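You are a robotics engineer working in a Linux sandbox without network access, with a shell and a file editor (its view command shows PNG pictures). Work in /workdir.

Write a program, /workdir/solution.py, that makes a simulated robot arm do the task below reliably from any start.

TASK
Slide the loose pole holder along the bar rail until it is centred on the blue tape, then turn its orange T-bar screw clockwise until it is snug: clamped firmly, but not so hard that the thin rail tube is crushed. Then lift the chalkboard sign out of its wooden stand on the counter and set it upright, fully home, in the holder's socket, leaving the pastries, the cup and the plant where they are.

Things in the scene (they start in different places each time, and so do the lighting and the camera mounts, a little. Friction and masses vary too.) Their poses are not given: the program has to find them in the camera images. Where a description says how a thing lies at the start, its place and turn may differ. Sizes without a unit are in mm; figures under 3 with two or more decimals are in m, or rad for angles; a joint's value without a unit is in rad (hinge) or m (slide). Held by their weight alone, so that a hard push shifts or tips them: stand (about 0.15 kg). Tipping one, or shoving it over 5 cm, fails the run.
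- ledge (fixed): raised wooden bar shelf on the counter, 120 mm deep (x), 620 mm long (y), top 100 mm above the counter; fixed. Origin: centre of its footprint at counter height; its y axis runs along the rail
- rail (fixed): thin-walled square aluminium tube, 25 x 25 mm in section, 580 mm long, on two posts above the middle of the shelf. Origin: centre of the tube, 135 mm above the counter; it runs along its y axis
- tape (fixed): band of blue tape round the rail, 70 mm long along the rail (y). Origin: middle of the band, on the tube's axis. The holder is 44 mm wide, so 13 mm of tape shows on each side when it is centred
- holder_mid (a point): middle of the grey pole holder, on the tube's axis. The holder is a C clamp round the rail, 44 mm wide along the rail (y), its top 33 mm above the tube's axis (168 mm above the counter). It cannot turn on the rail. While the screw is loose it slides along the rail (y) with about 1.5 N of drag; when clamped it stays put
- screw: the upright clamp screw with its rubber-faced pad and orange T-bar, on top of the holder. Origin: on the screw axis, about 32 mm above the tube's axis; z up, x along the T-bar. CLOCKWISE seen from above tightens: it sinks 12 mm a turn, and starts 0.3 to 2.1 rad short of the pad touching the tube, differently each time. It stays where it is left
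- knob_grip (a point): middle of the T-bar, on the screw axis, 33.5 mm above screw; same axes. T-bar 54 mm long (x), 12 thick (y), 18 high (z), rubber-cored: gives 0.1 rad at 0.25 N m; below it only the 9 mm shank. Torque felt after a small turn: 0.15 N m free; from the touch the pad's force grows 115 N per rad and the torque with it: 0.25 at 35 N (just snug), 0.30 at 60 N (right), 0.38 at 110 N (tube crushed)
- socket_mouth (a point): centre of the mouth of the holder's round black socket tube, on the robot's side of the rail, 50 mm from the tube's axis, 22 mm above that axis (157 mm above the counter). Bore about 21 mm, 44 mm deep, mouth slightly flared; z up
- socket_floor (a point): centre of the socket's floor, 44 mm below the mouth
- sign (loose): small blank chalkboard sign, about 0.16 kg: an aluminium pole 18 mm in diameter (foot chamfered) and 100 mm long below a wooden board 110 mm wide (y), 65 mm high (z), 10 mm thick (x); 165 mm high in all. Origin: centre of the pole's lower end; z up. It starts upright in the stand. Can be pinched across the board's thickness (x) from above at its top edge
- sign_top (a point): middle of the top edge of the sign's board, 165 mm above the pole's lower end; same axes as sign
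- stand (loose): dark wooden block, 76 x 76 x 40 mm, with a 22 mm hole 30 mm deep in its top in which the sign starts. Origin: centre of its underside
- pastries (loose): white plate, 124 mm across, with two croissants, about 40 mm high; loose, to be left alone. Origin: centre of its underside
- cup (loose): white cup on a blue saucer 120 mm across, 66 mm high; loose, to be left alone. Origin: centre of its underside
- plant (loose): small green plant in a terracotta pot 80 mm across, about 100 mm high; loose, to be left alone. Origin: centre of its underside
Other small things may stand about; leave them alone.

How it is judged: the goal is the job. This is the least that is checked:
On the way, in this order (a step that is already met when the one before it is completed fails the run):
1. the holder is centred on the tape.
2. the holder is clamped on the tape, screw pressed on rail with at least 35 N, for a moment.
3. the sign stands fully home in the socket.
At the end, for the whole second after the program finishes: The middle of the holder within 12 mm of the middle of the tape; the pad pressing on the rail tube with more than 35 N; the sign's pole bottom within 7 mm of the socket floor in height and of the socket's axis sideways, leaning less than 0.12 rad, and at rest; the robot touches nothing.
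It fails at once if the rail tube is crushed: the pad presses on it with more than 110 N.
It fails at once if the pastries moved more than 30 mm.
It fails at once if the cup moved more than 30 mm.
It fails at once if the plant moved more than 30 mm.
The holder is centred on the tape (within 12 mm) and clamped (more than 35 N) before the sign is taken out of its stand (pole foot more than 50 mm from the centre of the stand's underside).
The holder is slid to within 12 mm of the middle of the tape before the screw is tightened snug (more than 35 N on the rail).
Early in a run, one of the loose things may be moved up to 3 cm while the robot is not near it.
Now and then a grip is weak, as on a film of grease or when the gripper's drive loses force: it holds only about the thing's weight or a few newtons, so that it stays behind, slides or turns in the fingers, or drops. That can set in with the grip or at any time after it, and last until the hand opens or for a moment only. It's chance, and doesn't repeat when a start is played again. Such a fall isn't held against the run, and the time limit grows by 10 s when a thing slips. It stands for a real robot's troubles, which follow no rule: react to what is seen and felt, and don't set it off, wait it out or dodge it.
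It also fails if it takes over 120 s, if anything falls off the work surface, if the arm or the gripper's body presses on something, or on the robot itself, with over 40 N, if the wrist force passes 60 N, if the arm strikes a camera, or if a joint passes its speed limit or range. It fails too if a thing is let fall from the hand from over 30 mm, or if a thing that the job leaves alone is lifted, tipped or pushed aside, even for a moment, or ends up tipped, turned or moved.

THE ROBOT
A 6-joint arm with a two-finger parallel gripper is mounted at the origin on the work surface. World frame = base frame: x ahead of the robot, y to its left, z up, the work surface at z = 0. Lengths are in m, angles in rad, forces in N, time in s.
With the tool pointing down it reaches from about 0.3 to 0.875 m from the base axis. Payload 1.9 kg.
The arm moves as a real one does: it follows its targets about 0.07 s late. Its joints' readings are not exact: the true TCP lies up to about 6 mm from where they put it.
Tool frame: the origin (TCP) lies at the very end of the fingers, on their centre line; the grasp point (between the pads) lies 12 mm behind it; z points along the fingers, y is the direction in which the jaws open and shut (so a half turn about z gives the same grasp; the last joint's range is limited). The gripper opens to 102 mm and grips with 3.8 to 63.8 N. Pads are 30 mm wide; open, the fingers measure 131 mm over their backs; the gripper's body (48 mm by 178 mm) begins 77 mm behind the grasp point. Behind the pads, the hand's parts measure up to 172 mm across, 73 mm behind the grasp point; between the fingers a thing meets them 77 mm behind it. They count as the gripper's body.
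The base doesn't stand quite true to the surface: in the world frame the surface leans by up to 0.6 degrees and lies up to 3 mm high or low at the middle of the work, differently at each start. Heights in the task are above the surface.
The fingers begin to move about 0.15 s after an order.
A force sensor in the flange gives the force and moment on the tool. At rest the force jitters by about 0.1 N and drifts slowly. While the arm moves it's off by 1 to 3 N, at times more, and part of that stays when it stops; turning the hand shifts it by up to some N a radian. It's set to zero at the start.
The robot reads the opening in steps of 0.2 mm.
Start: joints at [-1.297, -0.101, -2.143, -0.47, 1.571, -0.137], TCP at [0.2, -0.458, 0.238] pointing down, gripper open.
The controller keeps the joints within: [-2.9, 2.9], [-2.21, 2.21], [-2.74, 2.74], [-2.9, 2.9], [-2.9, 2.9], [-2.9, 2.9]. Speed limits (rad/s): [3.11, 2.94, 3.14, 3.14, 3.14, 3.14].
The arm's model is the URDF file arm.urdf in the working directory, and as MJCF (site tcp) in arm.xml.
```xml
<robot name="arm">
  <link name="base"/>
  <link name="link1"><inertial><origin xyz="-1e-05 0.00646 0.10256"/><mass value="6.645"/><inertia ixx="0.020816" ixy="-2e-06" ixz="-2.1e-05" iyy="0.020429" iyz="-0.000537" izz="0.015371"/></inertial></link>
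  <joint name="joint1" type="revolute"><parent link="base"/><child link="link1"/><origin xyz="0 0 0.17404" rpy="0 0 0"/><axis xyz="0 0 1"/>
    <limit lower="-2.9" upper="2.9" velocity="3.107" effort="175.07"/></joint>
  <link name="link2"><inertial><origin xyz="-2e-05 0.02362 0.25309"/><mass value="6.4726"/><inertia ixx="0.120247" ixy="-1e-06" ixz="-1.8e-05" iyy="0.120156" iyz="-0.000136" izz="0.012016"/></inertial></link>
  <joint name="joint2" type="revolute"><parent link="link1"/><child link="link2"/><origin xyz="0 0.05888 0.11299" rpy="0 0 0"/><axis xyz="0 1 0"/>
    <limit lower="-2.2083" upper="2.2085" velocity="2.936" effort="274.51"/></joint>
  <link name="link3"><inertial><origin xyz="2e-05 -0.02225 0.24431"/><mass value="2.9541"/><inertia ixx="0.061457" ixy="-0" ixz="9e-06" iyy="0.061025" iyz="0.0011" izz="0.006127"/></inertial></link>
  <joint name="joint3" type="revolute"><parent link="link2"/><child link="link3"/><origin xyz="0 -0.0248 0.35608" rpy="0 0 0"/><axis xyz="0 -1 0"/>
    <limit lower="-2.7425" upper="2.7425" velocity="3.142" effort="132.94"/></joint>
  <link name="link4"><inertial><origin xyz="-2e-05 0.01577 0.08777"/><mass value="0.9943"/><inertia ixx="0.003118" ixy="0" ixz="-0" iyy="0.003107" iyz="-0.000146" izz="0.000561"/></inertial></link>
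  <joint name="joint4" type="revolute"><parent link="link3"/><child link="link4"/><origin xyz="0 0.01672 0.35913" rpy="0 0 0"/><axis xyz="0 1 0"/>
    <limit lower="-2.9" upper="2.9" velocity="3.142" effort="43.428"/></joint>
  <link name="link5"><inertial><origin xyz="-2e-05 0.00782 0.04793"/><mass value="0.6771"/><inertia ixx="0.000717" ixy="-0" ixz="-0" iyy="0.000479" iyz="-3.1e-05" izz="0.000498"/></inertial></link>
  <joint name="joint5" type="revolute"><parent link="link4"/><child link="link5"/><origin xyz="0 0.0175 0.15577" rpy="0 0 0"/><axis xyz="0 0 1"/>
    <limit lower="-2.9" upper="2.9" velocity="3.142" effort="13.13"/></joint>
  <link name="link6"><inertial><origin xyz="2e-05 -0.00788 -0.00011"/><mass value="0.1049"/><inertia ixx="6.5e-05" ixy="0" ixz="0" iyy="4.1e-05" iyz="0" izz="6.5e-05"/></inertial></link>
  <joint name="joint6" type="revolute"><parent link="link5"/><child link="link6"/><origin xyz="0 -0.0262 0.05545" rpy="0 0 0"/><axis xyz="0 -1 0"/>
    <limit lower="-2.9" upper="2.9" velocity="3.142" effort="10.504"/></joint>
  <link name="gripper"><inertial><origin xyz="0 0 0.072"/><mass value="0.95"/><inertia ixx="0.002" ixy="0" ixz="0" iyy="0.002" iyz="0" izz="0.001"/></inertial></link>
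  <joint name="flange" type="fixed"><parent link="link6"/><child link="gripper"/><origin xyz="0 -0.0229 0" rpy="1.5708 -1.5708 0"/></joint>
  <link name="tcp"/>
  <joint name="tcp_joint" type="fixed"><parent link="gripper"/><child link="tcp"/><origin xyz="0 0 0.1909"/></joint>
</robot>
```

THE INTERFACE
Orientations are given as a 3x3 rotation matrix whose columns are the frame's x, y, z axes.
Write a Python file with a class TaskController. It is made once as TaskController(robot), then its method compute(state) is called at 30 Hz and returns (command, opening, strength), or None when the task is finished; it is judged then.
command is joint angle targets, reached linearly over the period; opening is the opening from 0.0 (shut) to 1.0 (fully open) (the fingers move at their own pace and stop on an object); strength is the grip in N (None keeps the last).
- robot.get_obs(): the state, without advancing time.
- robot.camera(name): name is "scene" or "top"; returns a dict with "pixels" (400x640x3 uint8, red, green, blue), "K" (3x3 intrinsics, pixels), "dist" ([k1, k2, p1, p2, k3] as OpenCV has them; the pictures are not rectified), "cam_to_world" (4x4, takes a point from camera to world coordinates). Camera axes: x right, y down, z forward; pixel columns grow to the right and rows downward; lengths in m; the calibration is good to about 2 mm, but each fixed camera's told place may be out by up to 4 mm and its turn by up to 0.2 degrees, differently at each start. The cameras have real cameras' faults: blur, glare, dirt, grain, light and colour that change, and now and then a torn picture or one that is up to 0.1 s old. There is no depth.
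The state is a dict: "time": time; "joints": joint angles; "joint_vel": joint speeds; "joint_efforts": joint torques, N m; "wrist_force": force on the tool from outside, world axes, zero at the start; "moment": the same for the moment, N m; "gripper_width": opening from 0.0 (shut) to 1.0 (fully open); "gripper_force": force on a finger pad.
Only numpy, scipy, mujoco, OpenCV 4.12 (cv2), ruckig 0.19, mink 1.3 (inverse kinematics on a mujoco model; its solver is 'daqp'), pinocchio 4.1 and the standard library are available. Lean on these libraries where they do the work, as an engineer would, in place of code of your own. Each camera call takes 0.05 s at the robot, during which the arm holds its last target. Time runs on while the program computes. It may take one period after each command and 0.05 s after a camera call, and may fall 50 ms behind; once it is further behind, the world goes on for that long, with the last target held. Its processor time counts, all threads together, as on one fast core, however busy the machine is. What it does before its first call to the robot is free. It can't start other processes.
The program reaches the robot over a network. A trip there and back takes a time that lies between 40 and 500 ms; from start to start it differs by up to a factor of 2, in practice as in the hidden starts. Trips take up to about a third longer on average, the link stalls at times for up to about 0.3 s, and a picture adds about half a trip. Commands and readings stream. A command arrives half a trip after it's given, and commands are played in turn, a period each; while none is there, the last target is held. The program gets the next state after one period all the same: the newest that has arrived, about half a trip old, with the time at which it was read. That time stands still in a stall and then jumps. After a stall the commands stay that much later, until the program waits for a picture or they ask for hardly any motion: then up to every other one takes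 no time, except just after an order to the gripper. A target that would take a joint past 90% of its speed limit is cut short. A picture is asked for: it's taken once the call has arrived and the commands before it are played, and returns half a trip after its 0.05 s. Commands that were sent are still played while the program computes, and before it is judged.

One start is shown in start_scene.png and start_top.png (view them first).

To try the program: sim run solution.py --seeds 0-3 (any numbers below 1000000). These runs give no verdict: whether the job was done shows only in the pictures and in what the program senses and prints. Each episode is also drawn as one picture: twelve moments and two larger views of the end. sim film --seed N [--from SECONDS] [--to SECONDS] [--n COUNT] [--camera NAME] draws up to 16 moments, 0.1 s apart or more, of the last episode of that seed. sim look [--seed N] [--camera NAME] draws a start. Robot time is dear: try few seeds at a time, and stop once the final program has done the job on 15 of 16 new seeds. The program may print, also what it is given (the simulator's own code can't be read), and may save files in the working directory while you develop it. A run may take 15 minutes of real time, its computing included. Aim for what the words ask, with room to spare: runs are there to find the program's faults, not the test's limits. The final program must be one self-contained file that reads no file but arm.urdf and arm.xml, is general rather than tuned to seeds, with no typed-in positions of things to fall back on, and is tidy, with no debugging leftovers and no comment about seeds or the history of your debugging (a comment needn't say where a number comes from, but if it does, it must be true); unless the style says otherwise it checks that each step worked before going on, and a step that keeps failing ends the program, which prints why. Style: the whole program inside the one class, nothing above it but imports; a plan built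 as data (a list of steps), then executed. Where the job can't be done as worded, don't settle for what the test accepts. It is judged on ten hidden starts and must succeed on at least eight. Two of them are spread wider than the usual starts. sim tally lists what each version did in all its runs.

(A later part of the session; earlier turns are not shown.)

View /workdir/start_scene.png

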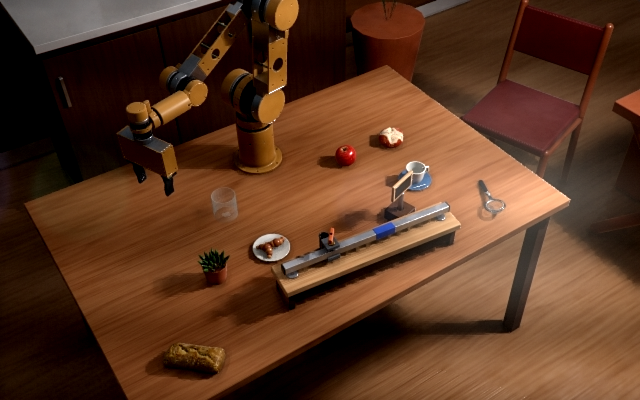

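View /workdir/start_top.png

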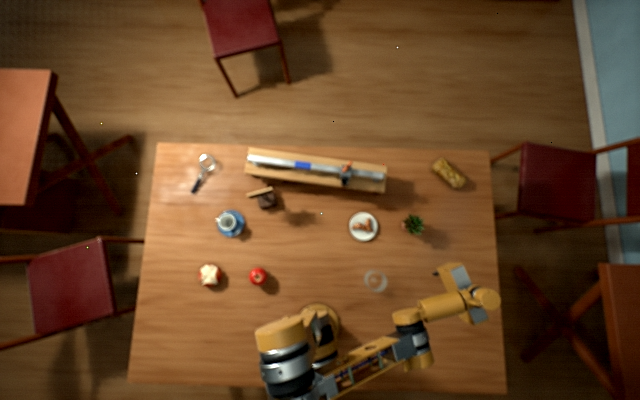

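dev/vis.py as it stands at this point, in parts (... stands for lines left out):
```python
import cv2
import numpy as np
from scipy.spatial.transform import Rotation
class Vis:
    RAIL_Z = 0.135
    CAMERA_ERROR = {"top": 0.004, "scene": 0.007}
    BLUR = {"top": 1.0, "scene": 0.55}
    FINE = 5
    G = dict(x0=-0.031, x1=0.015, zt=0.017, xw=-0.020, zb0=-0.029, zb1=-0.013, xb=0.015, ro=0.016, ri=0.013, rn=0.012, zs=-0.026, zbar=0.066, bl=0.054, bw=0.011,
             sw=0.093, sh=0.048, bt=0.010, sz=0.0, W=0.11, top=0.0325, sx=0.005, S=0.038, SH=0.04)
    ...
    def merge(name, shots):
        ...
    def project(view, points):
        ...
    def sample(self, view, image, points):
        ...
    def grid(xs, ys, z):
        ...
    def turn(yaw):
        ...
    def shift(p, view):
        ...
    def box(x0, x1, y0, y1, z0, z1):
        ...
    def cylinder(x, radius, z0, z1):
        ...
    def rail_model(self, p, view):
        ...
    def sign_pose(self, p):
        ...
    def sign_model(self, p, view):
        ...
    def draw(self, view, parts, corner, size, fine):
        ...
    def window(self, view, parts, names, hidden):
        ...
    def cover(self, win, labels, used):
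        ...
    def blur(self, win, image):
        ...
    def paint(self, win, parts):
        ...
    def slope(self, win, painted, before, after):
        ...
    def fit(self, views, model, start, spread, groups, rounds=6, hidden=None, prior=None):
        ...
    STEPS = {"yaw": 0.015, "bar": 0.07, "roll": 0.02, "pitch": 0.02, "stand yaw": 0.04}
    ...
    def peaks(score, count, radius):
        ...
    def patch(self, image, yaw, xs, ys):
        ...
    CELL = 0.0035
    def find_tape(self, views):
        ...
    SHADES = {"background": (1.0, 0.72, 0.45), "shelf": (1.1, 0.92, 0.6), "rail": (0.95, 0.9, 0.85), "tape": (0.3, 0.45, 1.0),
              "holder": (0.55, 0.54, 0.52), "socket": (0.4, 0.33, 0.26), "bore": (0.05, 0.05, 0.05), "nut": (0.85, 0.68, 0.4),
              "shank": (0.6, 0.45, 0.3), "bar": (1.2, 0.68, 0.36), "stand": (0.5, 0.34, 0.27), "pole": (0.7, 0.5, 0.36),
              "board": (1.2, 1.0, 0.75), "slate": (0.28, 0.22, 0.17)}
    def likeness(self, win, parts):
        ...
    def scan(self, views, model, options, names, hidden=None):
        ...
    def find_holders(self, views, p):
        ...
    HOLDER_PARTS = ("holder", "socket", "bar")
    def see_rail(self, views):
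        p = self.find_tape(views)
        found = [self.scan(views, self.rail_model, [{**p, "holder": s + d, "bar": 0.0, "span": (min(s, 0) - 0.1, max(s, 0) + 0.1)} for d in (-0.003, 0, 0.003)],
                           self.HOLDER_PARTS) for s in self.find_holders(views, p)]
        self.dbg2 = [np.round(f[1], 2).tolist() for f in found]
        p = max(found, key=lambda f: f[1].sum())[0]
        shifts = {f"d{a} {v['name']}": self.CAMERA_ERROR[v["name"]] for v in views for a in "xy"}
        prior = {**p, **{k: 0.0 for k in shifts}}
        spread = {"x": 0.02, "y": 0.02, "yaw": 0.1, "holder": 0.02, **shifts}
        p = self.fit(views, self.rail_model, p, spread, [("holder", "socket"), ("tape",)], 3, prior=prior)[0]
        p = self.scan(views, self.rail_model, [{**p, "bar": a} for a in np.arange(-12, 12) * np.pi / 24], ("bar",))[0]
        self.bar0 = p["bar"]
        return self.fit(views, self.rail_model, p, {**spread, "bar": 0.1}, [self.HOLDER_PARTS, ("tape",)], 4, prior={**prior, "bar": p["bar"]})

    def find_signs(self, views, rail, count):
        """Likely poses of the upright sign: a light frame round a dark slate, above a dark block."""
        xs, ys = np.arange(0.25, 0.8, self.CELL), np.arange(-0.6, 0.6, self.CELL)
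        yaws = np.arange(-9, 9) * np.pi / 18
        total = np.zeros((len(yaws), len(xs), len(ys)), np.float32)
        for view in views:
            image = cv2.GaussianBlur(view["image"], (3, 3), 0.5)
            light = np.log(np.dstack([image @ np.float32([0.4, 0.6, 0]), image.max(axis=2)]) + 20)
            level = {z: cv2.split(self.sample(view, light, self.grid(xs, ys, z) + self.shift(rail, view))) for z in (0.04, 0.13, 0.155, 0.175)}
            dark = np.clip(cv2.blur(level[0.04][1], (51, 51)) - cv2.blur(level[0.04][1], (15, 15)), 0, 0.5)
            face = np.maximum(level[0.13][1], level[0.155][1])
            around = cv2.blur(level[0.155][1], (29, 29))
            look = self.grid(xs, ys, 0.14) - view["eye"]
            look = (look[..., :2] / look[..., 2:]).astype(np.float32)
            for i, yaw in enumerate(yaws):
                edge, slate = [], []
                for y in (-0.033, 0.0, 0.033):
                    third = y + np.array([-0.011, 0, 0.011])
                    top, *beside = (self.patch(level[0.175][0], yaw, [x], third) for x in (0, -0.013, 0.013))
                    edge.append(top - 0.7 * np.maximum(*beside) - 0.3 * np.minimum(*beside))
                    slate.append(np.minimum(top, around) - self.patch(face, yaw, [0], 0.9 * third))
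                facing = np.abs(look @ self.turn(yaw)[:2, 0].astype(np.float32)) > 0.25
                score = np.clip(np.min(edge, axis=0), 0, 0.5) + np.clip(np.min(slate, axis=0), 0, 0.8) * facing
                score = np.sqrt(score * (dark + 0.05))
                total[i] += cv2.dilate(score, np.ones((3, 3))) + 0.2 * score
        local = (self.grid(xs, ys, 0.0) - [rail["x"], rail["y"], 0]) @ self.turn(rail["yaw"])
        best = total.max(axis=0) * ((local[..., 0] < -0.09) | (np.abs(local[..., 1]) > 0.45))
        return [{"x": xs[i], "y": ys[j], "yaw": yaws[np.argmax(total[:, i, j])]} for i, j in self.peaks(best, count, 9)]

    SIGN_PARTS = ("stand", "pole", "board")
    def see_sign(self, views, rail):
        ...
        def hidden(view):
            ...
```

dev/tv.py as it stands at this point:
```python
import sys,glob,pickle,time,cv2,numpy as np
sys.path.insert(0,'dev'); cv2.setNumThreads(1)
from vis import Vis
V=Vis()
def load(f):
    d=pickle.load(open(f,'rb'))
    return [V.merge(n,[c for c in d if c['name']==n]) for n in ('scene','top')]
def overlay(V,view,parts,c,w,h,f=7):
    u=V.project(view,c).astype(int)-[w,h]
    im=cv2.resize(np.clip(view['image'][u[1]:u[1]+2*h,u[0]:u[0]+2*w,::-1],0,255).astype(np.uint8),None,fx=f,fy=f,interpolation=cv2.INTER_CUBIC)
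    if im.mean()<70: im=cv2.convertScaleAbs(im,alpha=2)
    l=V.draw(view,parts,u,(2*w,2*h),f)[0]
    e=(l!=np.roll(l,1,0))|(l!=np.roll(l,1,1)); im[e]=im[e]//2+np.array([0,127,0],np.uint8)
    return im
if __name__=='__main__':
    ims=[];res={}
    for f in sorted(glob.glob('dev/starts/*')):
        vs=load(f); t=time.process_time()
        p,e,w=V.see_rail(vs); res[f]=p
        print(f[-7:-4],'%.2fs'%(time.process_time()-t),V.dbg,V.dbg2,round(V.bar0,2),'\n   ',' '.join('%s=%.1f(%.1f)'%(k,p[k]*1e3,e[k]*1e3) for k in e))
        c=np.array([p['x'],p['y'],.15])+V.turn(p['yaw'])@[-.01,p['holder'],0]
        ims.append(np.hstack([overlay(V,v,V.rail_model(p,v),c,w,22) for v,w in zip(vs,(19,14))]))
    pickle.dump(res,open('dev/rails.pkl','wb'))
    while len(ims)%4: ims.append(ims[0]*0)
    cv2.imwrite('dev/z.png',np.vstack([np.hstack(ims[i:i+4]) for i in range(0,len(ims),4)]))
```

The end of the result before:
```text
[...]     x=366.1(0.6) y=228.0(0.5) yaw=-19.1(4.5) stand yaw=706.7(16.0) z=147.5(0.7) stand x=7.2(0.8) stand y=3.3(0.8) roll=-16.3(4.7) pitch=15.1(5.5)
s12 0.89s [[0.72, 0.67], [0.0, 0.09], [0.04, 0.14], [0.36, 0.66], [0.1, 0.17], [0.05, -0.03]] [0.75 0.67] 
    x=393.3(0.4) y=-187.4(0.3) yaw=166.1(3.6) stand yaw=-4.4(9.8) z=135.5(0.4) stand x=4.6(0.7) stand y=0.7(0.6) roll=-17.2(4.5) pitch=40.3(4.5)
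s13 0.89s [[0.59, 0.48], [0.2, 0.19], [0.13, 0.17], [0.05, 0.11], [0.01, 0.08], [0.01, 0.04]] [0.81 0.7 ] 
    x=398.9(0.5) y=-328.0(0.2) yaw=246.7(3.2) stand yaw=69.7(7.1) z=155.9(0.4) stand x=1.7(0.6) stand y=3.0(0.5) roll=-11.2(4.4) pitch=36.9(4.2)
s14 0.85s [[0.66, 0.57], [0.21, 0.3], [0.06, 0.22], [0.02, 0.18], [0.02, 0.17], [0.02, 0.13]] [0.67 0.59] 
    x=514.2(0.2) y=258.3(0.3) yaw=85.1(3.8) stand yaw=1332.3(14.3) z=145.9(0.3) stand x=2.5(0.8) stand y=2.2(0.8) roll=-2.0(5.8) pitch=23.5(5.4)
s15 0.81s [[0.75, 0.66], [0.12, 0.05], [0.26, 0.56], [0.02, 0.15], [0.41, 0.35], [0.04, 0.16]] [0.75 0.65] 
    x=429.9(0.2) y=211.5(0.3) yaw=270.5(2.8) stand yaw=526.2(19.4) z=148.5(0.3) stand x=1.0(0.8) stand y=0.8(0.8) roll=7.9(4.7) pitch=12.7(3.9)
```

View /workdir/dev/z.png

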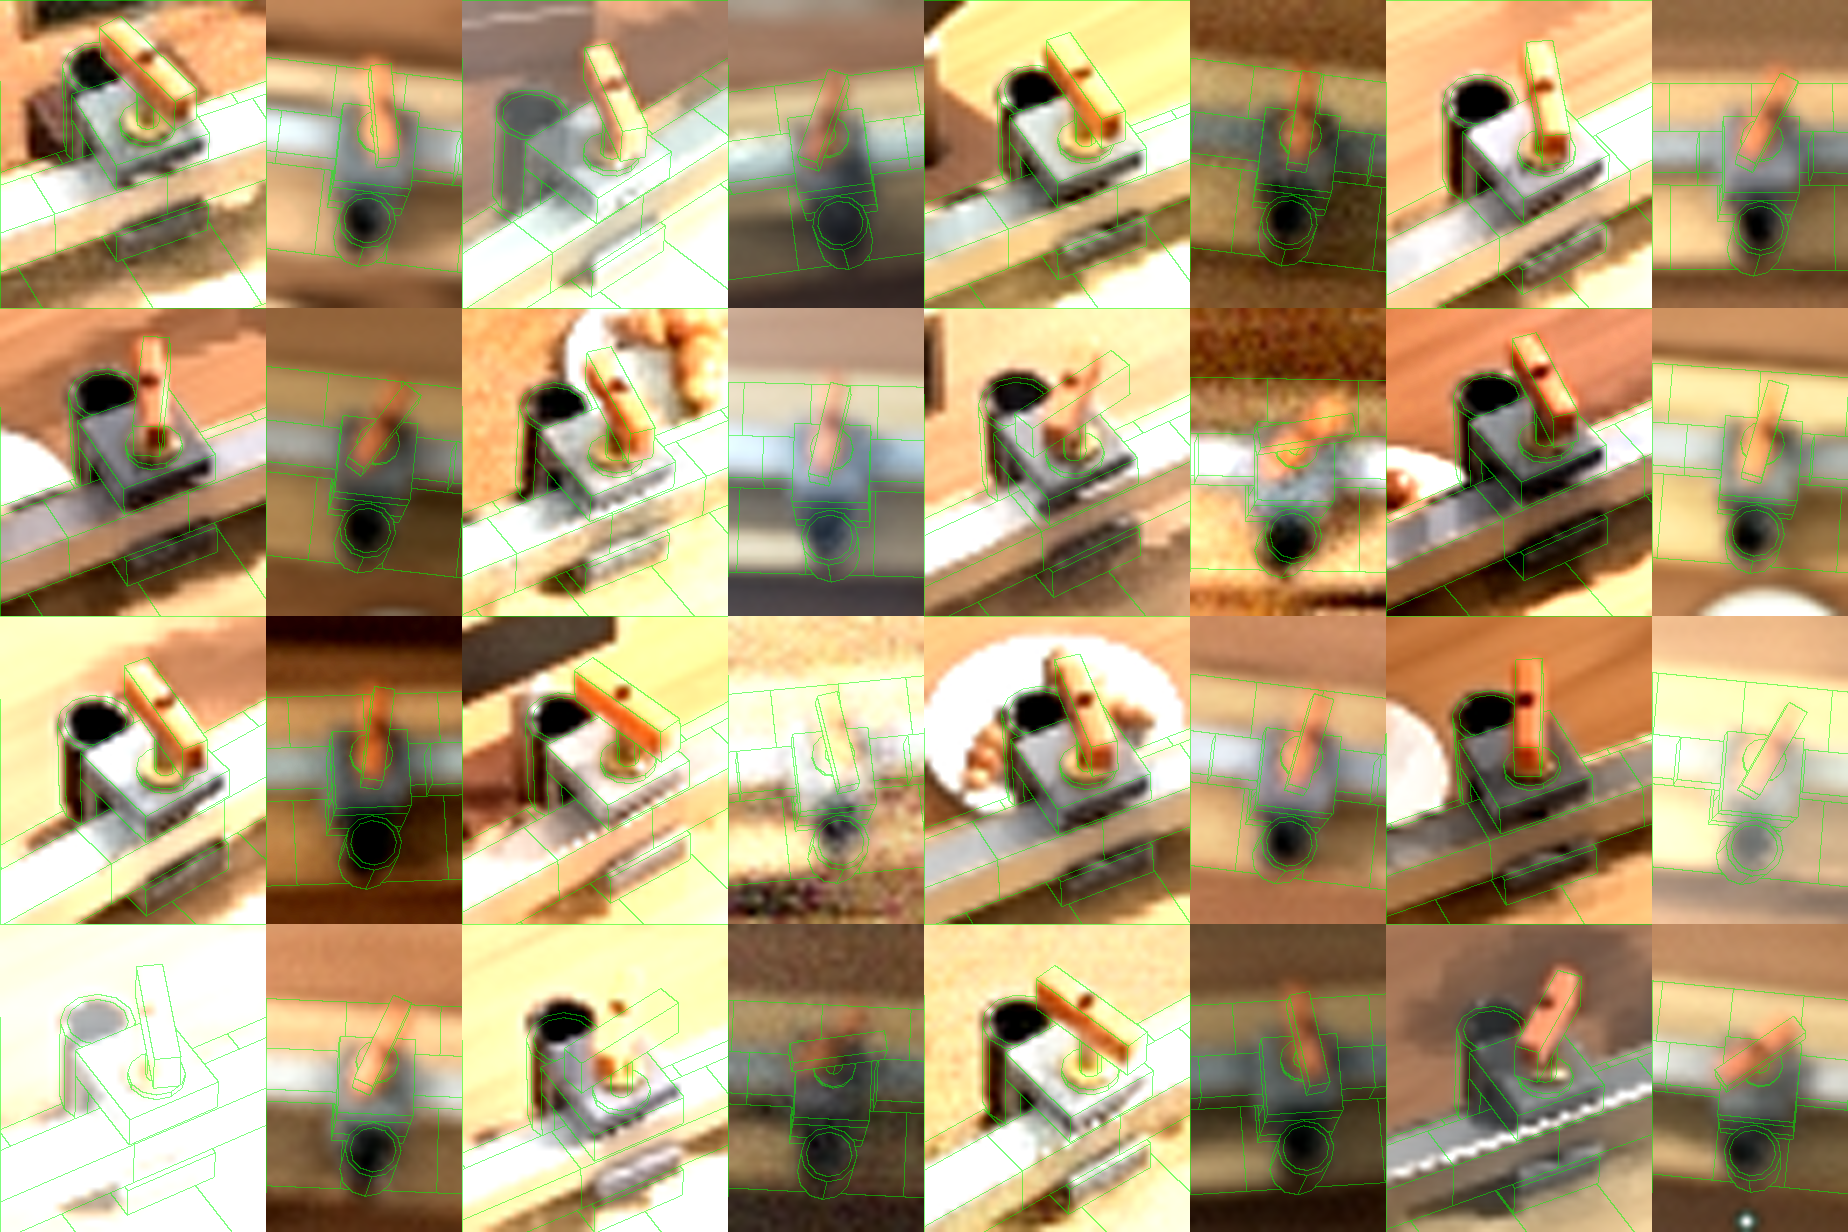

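```bash
cd /workdir; python3 - <<'E'
s=open('dev/vis.py').read()
a=s.index('        p = self.fit(views, self.rail_model, p, spread, [("holder", "socket"), ("tape",)]'); b=s.index("    def find_signs")
s=s[:a]+'''        p = self.fit(views, self.rail_model, p, spread, [("holder", "socket"), ("tape",)], 4, self.bar_sweep(p), prior)[0]
        p["bar"] = self.bar0 = self.find_bar(views, p)
        return self.fit(views, self.rail_model, p, {**spread, "bar": 0.1}, [self.HOLDER_PARTS, ("tape",)], 5, prior={**prior, "bar": p["bar"]})

    def bar_sweep(self, p):
        """What hides the rest, while the T-bar's angle is unknown: all the room it could take."""
        at = np.array([p["x"], p["y"], self.RAIL_Z]) + p["holder"] * self.turn(p["yaw"])[:, 1]
        return lambda view: [("bar", self.cylinder(0, 0.022, 0.06, 0.07) + at + self.shift(p, view))]

    def find_bar(self, views, p):
        """The T-bar's angle that leaves the least unexplained."""
        angles = np.arange(-15, 15) * np.pi / 30
        cost = np.zeros(len(angles))
        for view in views:
            win = self.window(view, self.bar_sweep(p)(view), ("bar",), None)
            cost += [np.log((self.paint(win, self.rail_model({**p, "bar": a}, view))["error"] ** 2).mean() + 4) for a in angles]
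        self.cost = cost
        return angles[np.argmin(2 * cost + np.roll(cost, 1) + np.roll(cost, -1))]

'''+s[b:]
open('dev/vis.py','w').write(s)
E
sed -i "s/V.dbg,V.dbg2,round(V.bar0,2),/round(V.bar0,2),((V.cost-V.cost.min())*10).astype(int).tolist(),/" dev/tv.py
export OMP_NUM_THREADS=1 OPENBLAS_NUM_THREADS=1; python3 dev/tv.py
python3 - <<'E'
import mujoco,numpy as np
m=mujoco.MjModel.from_xml_path('arm.xml');d=mujoco.MjData(m)
for q in ([-1.297,-0.101,-2.143,-0.47,1.571,-0.137],[0,-0.101,-2.143,-0.47,1.571,0],[0,-0.101,-2.143,-0.47,1.571,0.3]):
    d.qpos[:]=q; mujoco.mj_kinematics(m,d); print(d.site_xpos[0],d.site_xmat[0].reshape(3,3).round(3),d.xpos.round(3))
E
```

View /workdir/dev/z.png

```text
s00 1.26s 0.21 [13, 12, 12, 12, 11, 12, 12, 12, 12, 11, 11, 11, 11, 10, 8, 5, 1, 0, 1, 5, 9, 13, 16, 18, 19, 19, 19, 17, 15, 14] 
    x=666.5(3.4) y=23.6(3.4) yaw=-128.4(2.4) holder=-145.2(0.4) dx scene=-12.6(3.4) dy scene=7.0(3.4) dx top=4.2(3.4) dy top=-2.4(3.4) bar=203.0(21.0)
s01 1.51s -0.42 [8, 8, 8, 8, 9, 8, 8, 7, 6, 4, 0, 0, 3, 6, 7, 8, 9, 9, 10, 12, 12, 13, 12, 11, 10, 9, 8, 8, 7, 8] 
    x=658.7(3.5) y=239.1(3.5) yaw=125.9(2.3) holder=-154.8(0.6) dx scene=1.7(3.5) dy scene=-6.1(3.5) dx top=-0.5(3.4) dy top=1.9(3.4) bar=-478.8(12.0)
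s02 1.21s 0.0 [13, 12, 12, 12, 12, 12, 12, 12, 11, 10, 9, 7, 5, 3, 2, 0, 0, 3, 7, 11, 15, 18, 20, 21, 21, 21, 20, 18, 16, 14] 
    x=633.8(3.4) y=93.7(3.5) yaw=-105.3(2.0) holder=-153.8(0.4) dx scene=-1.5(3.4) dy scene=4.9(3.4) dx top=0.4(3.4) dy top=-1.7(3.4) bar=1.0(22.1)
s03 1.22s -0.42 [12, 10, 8, 8, 9, 9, 8, 7, 5, 4, 0, 0, 4, 6, 5, 6, 7, 10, 13, 17, 19, 20, 21, 21, 21, 19, 18, 16, 15, 13] 
    x=693.1(3.4) y=108.3(3.5) yaw=16.6(1.5) holder=-207.8(0.4) dx scene=4.2(3.4) dy scene=-1.0(3.4) dx top=-1.5(3.4) dy top=0.1(3.4) bar=-474.0(20.0)
s04 1.22s -0.42 [13, 12, 11, 10, 9, 8, 7, 5, 3, 2, 0, 0, 0, 4, 2, 5, 6, 10, 12, 14, 16, 18, 19, 20, 20, 19, 19, 17, 16, 14] 
    x=622.4(3.4) y=41.4(3.4) yaw=-103.6(1.7) holder=-160.7(0.3) dx scene=-4.0(3.4) dy scene=3.6(3.4) dx top=1.3(3.4) dy top=-1.3(3.4) bar=-398.3(17.8)
s05 1.22s -0.21 [13, 11, 11, 10, 10, 10, 9, 9, 7, 6, 4, 2, 0, 0, 1, 4, 7, 9, 10, 12, 13, 14, 15, 15, 16, 15, 15, 15, 14, 14] 
    x=627.6(3.4) y=160.9(3.5) yaw=-37.8(2.6) holder=-125.8(0.5) dx scene=2.7(3.4) dy scene=-3.0(3.4) dx top=-1.0(3.4) dy top=0.9(3.4) bar=-186.7(21.7)
s06 1.22s -0.84 [4, 4, 3, 4, 3, 2, 1, 0, 1, 3, 6, 6, 6, 6, 6, 7, 8, 10, 11, 12, 12, 13, 13, 12, 11, 10, 9, 7, 7, 6] 
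    x=625.0(3.4) y=65.8(3.5) yaw=-22.8(1.1) holder=-249.4(0.4) dx scene=1.0(3.4) dy scene=-1.2(3.5) dx top=-0.5(3.4) dy top=0.4(3.4) bar=-781.4(21.1)
s07 1.28s -0.21 [13, 13, 13, 13, 14, 14, 14, 14, 13, 11, 10, 7, 3, 0, 2, 3, 4, 8, 11, 13, 16, 17, 18, 19, 19, 19, 18, 16, 15, 14] 
    x=541.6(3.4) y=170.4(3.4) yaw=-54.6(1.5) holder=-228.4(0.4) dx scene=-3.1(3.4) dy scene=5.6(3.4) dx top=1.0(3.4) dy top=-2.1(3.4) bar=-180.5(19.4)
s08 1.42s -0.1 [13, 12, 11, 11, 12, 13, 13, 12, 12, 11, 10, 8, 4, 0, 0, 2, 4, 7, 11, 14, 16, 19, 20, 21, 21, 20, 18, 17, 15, 14] 
    x=684.8(3.4) y=67.8(3.5) yaw=66.1(1.5) holder=-178.5(0.4) dx scene=9.0(3.4) dy scene=-1.6(3.4) dx top=-3.1(3.4) dy top=0.5(3.4) bar=-123.5(16.8)
s09 1.33s 0.1 [16, 14, 13, 11, 12, 12, 12, 11, 10, 9, 9, 8, 6, 5, 3, 2, 0, 1, 5, 9, 12, 14, 16, 17, 18, 18, 18, 18, 18, 17] 
    x=565.9(3.4) y=50.2(3.5) yaw=68.9(2.5) holder=-141.6(0.5) dx scene=2.0(3.4) dy scene=4.0(3.5) dx top=-0.9(3.4) dy top=-1.3(3.4) bar=136.1(19.9)
s10 1.27s -0.21 [18, 17, 16, 15, 14, 12, 11, 11, 10, 8, 7, 6, 2, 0, 0, 3, 5, 9, 12, 15, 16, 17, 18, 18, 19, 19, 19, 19, 18, 18] 
    x=619.4(3.4) y=-37.0(3.4) yaw=-96.7(2.2) holder=-134.5(0.4) dx scene=5.7(3.4) dy scene=3.5(3.4) dx top=-2.0(3.4) dy top=-1.3(3.4) bar=-177.3(22.4)
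s11 1.21s -0.42 [14, 14, 14, 14, 13, 13, 11, 9, 7, 4, 1, 0, 1, 2, 5, 9, 11, 13, 15, 17, 18, 19, 20, 21, 21, 20, 19, 18, 16, 15] 
    x=513.8(3.4) y=50.5(3.5) yaw=-109.7(1.7) holder=-230.4(0.4) dx scene=3.4(3.4) dy scene=-2.9(3.5) dx top=-1.2(3.4) dy top=0.9(3.4) bar=-380.3(31.4)
s12 1.26s -0.42 [3, 1, 0, 1, 2, 2, 1, 1, 1, 2, 1, 0, 1, 4, 4, 4, 2, 2, 3, 7, 10, 12, 14, 14, 14, 13, 12, 10, 8, 6] 
    x=680.4(3.4) y=186.9(3.6) yaw=-42.3(1.7) holder=-271.9(1.3) dx scene=3.8(3.5) dy scene=0.0(3.5) dx top=-1.4(3.4) dy top=-0.2(3.4) bar=-426.0(22.7)
s13 1.56s -0.84 [4, 3, 3, 2, 1, 1, 0, 0, 0, 1, 2, 4, 4, 6, 7, 9, 11, 14, 15, 16, 17, 17, 17, 16, 15, 13, 11, 10, 8, 5] 
    x=694.6(3.4) y=152.9(3.5) yaw=-55.9(2.3) holder=-239.3(0.7) dx scene=9.8(3.4) dy scene=-5.8(3.5) dx top=-3.4(3.4) dy top=1.9(3.4) bar=-867.2(42.2)
s14 1.26s 0.1 [12, 10, 10, 10, 10, 10, 10, 9, 8, 8, 7, 7, 6, 5, 4, 2, 0, 0, 3, 6, 10, 13, 15, 16, 17, 17, 17, 16, 15, 13] 
    x=670.3(3.4) y=21.8(3.5) yaw=89.7(2.2) holder=-145.6(0.5) dx scene=2.4(3.4) dy scene=0.7(3.4) dx top=-0.9(3.4) dy top=-0.3(3.4) bar=109.9(17.9)
s15 1.21s -0.84 [18, 17, 15, 13, 9, 5, 1, 0, 4, 9, 13, 16, 18, 19, 20, 21, 21, 22, 23, 23, 23, 24, 24, 24, 23, 23, 21, 20, 20, 19] 
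    x=548.0(3.4) y=155.6(3.5) yaw=-90.1(3.0) holder=-144.6(0.5) dx scene=7.1(3.4) dy scene=-0.6(3.5) dx top=-2.5(3.4) dy top=0.0(3.4) bar=-836.4(19.9)
[ 0.19965148 -0.45810104  0.23801096] [[ 0.399 -0.917 -0.   ]
 [-0.917 -0.399  0.001]
 [-0.001 -0.    -1.   ]] [[ 0.     0.     0.   ]
 [ 0.     0.     0.174]
 [ 0.057  0.016  0.287]
 [ 0.023  0.044  0.641]
 [ 0.126 -0.26   0.478]
 [ 0.185 -0.405  0.478]
 [ 0.2   -0.458  0.452]
 [ 0.2   -0.458  0.429]]
[0.49502092 0.06834958 0.23801096] [[ 1.    -0.    -0.001]
 [-0.    -1.     0.   ]
 [-0.001 -0.    -1.   ]] [[ 0.     0.     0.   ]
 [ 0.     0.     0.174]
 [ 0.     0.059  0.287]
 [-0.036  0.034  0.641]
 [ 0.284  0.051  0.478]
 [ 0.44   0.068  0.478]
 [ 0.495  0.068  0.452]
 [ 0.495  0.068  0.429]]
[0.49502112 0.06834955 0.23801096] [[ 0.955 -0.296 -0.001]
 [-0.296 -0.955  0.   ]
 [-0.001  0.    -1.   ]] [[ 0.     0.     0.   ]
 [ 0.     0.     0.174]
 [ 0.     0.059  0.287]
 [-0.036  0.034  0.641]
 [ 0.284  0.051  0.478]
 [ 0.44   0.068  0.478]
 [ 0.495  0.068  0.452]
 [ 0.495  0.068  0.429]]
```

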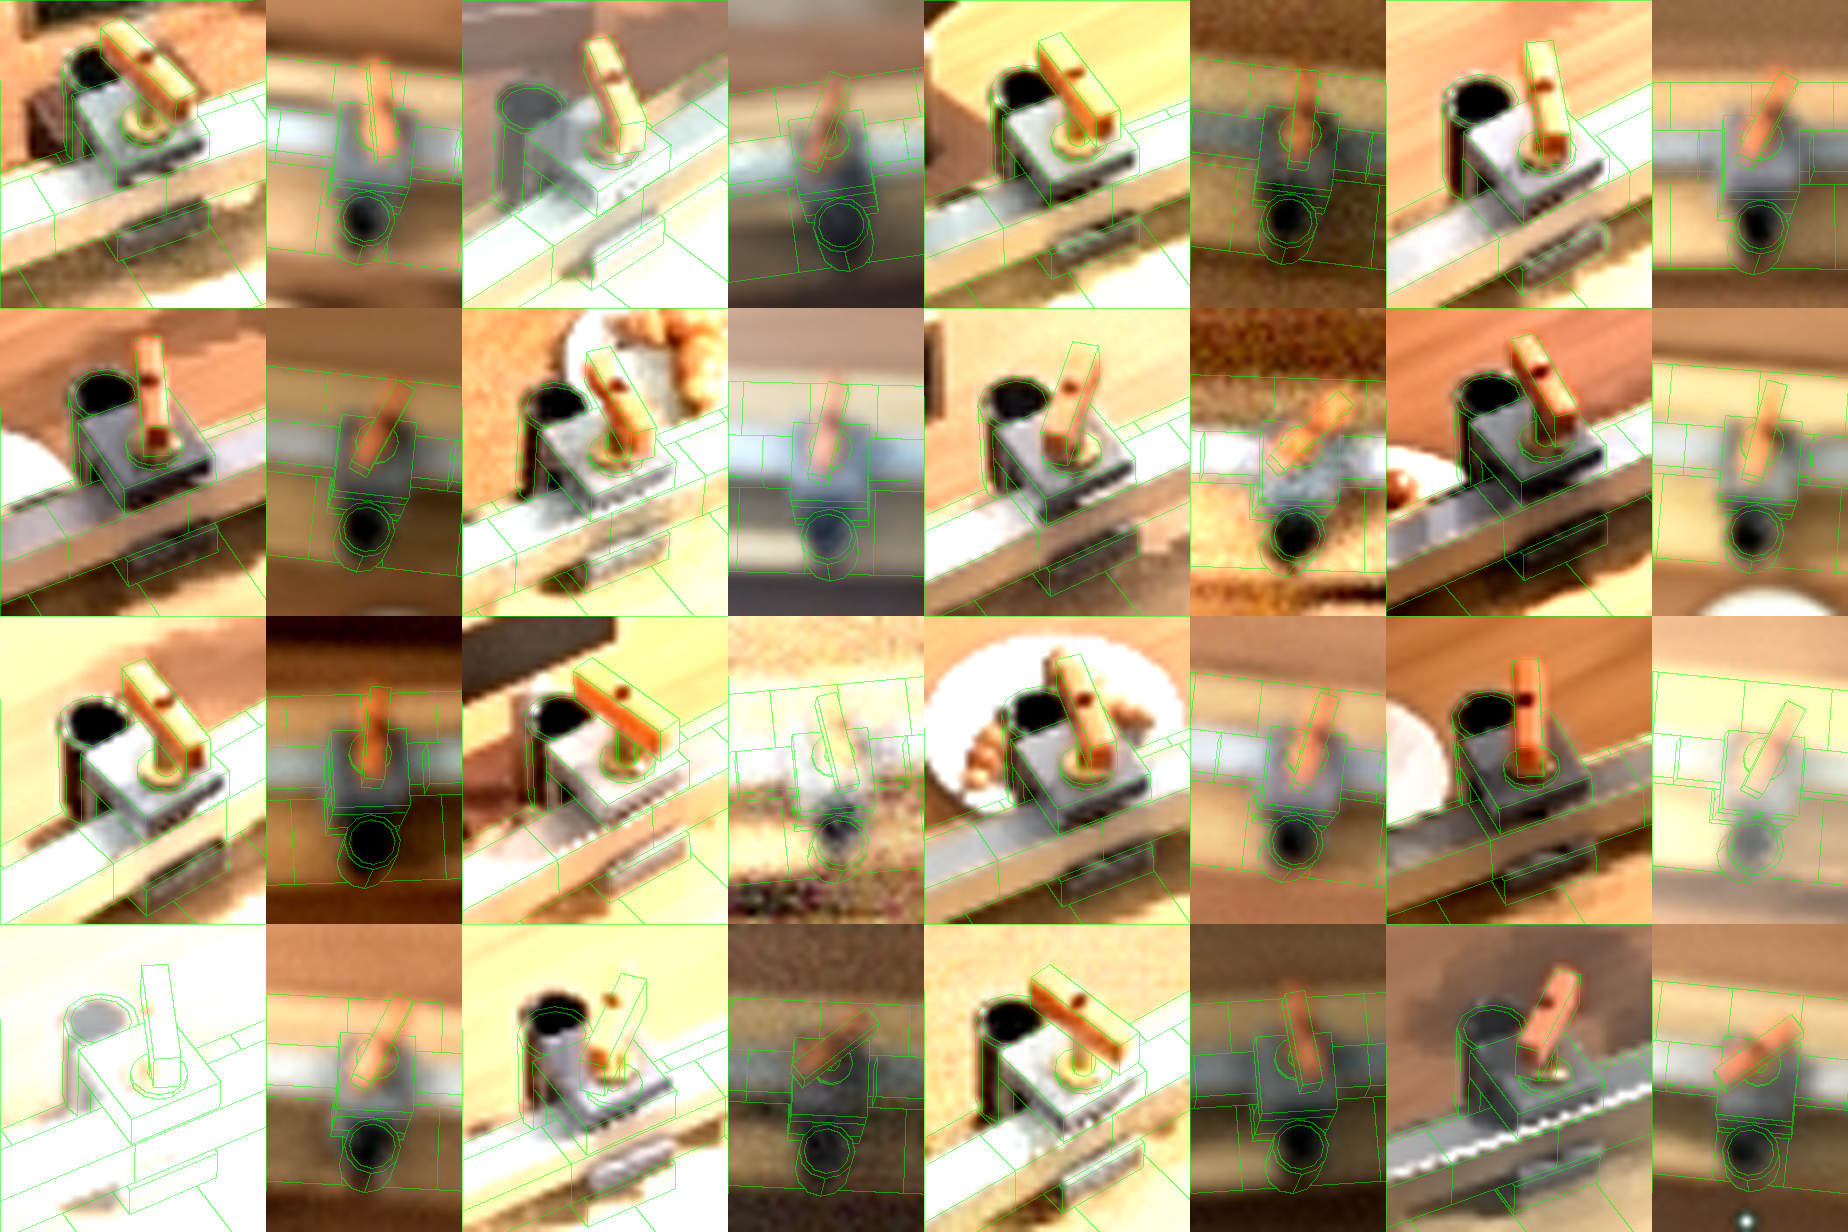

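```bash
cd /workdir; cat > dev/exp1.py <<'E'
import sys, pickle
sys.path.insert(0,'/workdir/dev')
import numpy as np, mujoco, mink, ruckig, cv2
from vis import Vis
class TaskController(Vis):
    DT=1/30
    def __init__(self, robot):
        cv2.setNumThreads(1)
        self.robot=robot
        self.model=mujoco.MjModel.from_xml_path('arm.xml')
        self.data=mujoco.MjData(self.model)
        self.ik=mink.Configuration(self.model)
        self.task=mink.FrameTask('tcp','site',1.0,1.0)
        self.opening,self.strength=0.102,10.
        self.steps=self.run(); self.log=[]; self.tag=''
    def fk(self,q):
        self.data.qpos[:]=q; mujoco.mj_kinematics(self.model,self.data)
        return np.r_[self.data.site_xpos[0], q[0]-q[5]]
    def compute(self,state):
        self.state=state
        if not self.log:
            self.q=np.array(state['joints']); self.pose=self.fk(self.q); self.home=self.pose.copy()
        self.log.append(dict(state,cmd=self.pose.copy(),tcp=self.fk(state['joints']),q=self.q.copy(),tag=self.tag,op=self.opening))
        try: next(self.steps)
        except StopIteration:
            pickle.dump(self.log,open('/workdir/dev/log_%d.pkl'%(self.rail['x']*1e3),'wb')); return None
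        return self.q, self.opening/0.102, self.strength
    def aim(self,pose):
        R=self.turn(pose[3])@np.diag([1,-1,-1.])
        self.task.set_target(mink.SE3.from_rotation_and_translation(mink.SO3.from_matrix(R),pose[:3]))
        self.ik.update(self.q)
        for _ in range(2): self.ik.integrate_inplace(mink.solve_ik(self.ik,[self.task],1.,'daqp',1e-8),1.)
        self.q=self.ik.q.copy(); self.pose=np.array(pose)
    def move(self,goal,v=0.4,w=1.8):
        inp=ruckig.InputParameter(4); inp.current_position=list(self.pose); inp.target_position=list(goal)
        inp.max_velocity=[v]*3+[w]; inp.max_acceleration=[1.2]*3+[5]; inp.max_jerk=[8]*3+[30]; inp.synchronization=ruckig.Synchronization.Phase
        tr=ruckig.Trajectory(4); ruckig.Ruckig(4).calculate(inp,tr)
        for t in np.arange(self.DT,tr.duration+self.DT,self.DT):
            self.aim(np.array(tr.at_time(min(t,tr.duration))[0])); yield
    def wait(self,t):
        for _ in range(int(t*30)): yield
    def grip(self,o,s,t=1.8):
        self.opening,self.strength=o,s
        yield from self.wait(t)
    def F(self,n=10): return np.mean([np.r_[l['wrist_force'],l['moment']] for l in self.log[-n:]],0)
    def run(self):
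        vs=[self.merge(n,[self.robot.camera(n) for _ in range(2)]) for n in ('scene','top')]
        p=self.rail=self.see_rail(vs)[0]; print(p)
        R=self.turn(p['yaw']); o=np.array([p['x'],p['y'],self.RAIL_Z]); a=p['yaw']
        P=lambda x,y,z,yaw: np.r_[o+R@[x,y,z],a+yaw]
        s=p['holder']
        self.opening=.075
        yield from self.move(self.pose+[0,0,.05,0])
        yield from self.move(P(0,s,.12,0))
        self.tag='down'; yield from self.move(P(0,s,.022,0),.1); yield from self.wait(1)
        self.tag='pinch'; yield from self.grip(0,5)
        self.tag='slide'; yield from self.move(P(0,0,.022,0),.08); yield from self.wait(1)
        self.tag='open'; yield from self.grip(.065,5,1)
        self.tag='torail'; yield from self.move(P(0,0,.1,0)); yield from self.move(P(0,-.065,.1,-np.pi/2))
        yield from self.move(P(0,-.065,-.005,-np.pi/2),.15); yield from self.wait(1)
        f0=self.F(); self.tag='feel1'; yield from self.grip(0,5)
        e=(self.state['gripper_width']*.102-.025)/2*np.sign((self.F()-f0)[:3]@R[:,0]); print('e',e,self.F()-f0)
        yield from self.grip(.045,5,1)
        yield from self.move(P(e+.003,-.065,-.005,-np.pi/2)); yield from self.wait(1)
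        f0=self.F(); self.tag='feel2'; yield from self.grip(0,5); print((self.state['gripper_width']*.102-.025)/2,self.F()-f0)
        self.tag='feel3'; yield from self.grip(0,10,1); print((self.state['gripper_width']*.102-.025)/2,self.F()-f0)
        yield from self.grip(.045,5,1)
        self.tag='tobar'; yield from self.move(P(e,-.065,.1,-np.pi/2))
        b=p['bar']
        if self.q[0]-a-b>0.35: b+=np.pi
        yield from self.move(P(e,0,.1,b)); yield from self.wait(1)
        self.tag='air'; yield from self.move(P(e,0,.1,b-2.3),w=.7); yield from self.wait(1)
        self.tag='back'; yield from self.move(P(e,0,.1,b))
        yield from self.move(P(e,0,.052,b),.1); yield from self.wait(1)
        f0=self.F(); self.tag='bar4'; yield from self.grip(0,4,1.5)
        self.tag='bar30'; yield from self.grip(0,30,1)
        self.tag='turn'; t=0
        while t<2.8 and self.q[5]<2.7:
            t+=.15; yield from self.move(P(e,0,.052-t*.012/6.283,b-t),w=.5); yield from self.wait(.8)
            f=self.F(6)-f0; print(round(t,2),f.round(3),round(self.state['gripper_width']*102,1))
            if f[5]>.285 or np.abs(f[:3]).max()>30: break
        self.tag='rel'; yield from self.grip(.045,5,1.5); print(self.F()-f0)
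        yield from self.move(self.pose+[0,0,.08,0])
E
sim run dev/exp1.py --seeds 3-4
```

```text
seed 3: ran (58.7 s, 1.09 s of it while the program computed)
  peaks (forces smoothed over 0.04 s; joint_speed as a share of its limit): {'wrist_N': 23.25, 'joint_speed': 0.57}
  printed:
    {'x': np.float64(0.6927864547900703), 'y': np.float64(0.10880119843226847), 'yaw': np.float64(0.01835348161311655), 'dx scene': np.float64(0.00411513679231652), 'dy scene': np.float64(-0.0011363933938228728), 'dx top': np.float64(-0.0014522135490209883), 'dy top': np.float64(0.00016313467508474353), 'holder': np.float64(-0.2081041910579726), 'bar': np.float64(-0.4635567519740688), 'span': (np.float64(-0.3099999999999997), 0.1)}
    e 0.004138524911730092 [ 9.93387881e+00  2.47562713e-01 -9.49203698e+00  1.06718844e-03
     -1.95229986e+00 -3.58869785e-02]
    0.0021742546096508424 [-9.76203016 -0.46994099  5.45253928 -0.12459028  2.01564365 -0.02137025]
    0.001712073362102785 [-19.91153008  -0.11794409  12.02887597  -0.0996651    4.05206349
      -0.0339006 ]
    0.15 [ 3.096  0.476 -4.369  0.175 -0.711  0.153] 12.0
    0.3 [ 0.831  0.696  1.611  0.187 -0.302  0.147] 12.0
    0.45 [-0.794  0.16   5.063  0.122 -0.019  0.146] 12.0
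    0.6 [-1.333 -0.154  5.576  0.068  0.117  0.143] 12.0
    0.75 [-2.335 -0.482  6.028  0.037  0.261  0.142] 12.0
    0.9 [-2.987 -0.17   6.409  0.072  0.393  0.135] 12.0
    1.05 [-4.052  0.2    6.791  0.123  0.524  0.14 ] 12.0
    1.2 [-5.479  0.222  7.321  0.146  0.732  0.158] 12.0
    1.35 [-7.733  1.31   9.321  0.33   1.22   0.22 ] 12.0
    1.5 [-10.305   1.521  11.806   0.336   1.685   0.302] 12.0
    [-1.33330009  1.62565768 -0.02674884  0.0211845   0.00844389 -0.01590448]
seed 4: ran (57.78 s, 1.35 s of it while the program computed)
  peaks (forces smoothed over 0.04 s; joint_speed as a share of its limit): {'wrist_N': 24.27, 'joint_speed': 0.57}
  printed:
    {'x': np.float64(0.622475960616553), 'y': np.float64(0.04156552681463006), 'yaw': np.float64(-0.1038425254879527), 'dx scene': np.float64(-0.004148418861522096), 'dy scene': np.float64(0.003575031148550626), 'dx top': np.float64(0.0013735623268640836), 'dy top': np.float64(-0.0012646896415023216), 'holder': np.float64(-0.16090382053407093), 'bar': np.float64(-0.39690005779461346), 'span': (np.float64(-0.2679999999999997), 0.1)}
    e 0.008529246763436641 [ 9.86467367 -0.8462664  -9.28996413 -0.1392289  -1.88385829  0.02095886]
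    0.00205870929776383 [-10.32321548   0.28721674   6.73263756   0.10454581   2.0466519
       0.02359943]
    0.0014809827383287563 [-19.93885657   1.11838258  14.07764632   0.28571957   4.09342757
       0.0232433 ]
    0.15 [ 4.358 -0.255 -2.084  0.022 -0.718  0.151] 11.8
    0.3 [ 3.911  0.732  4.655  0.307 -0.527  0.158] 11.8
    0.45 [ 3.882 -0.042  5.799  0.292 -0.561  0.148] 11.8
    0.6 [ 4.698  0.171  5.977  0.3   -0.619  0.154] 11.8
    0.75 [ 5.059 -0.379  5.438  0.289 -0.684  0.155] 11.8
    0.9 [ 5.814 -0.87   6.183  0.27  -0.743  0.164] 11.8
    1.05 [ 5.663 -1.447  5.411  0.255 -0.781  0.155] 11.8
    1.2 [ 4.383 -1.818  7.341  0.229 -0.547  0.222] 11.8
    1.35 [ 2.955 -2.169  9.524  0.214 -0.208  0.301] 11.8
    [ 2.45235974 -3.08610416  0.47056955 -0.09507014 -0.08685955  0.01866675]
seed 3 drawn, picture: /workdir/pics/film_18_3.png
seed 4 drawn, picture: /workdir/pics/film_18_4.png
2 run
```

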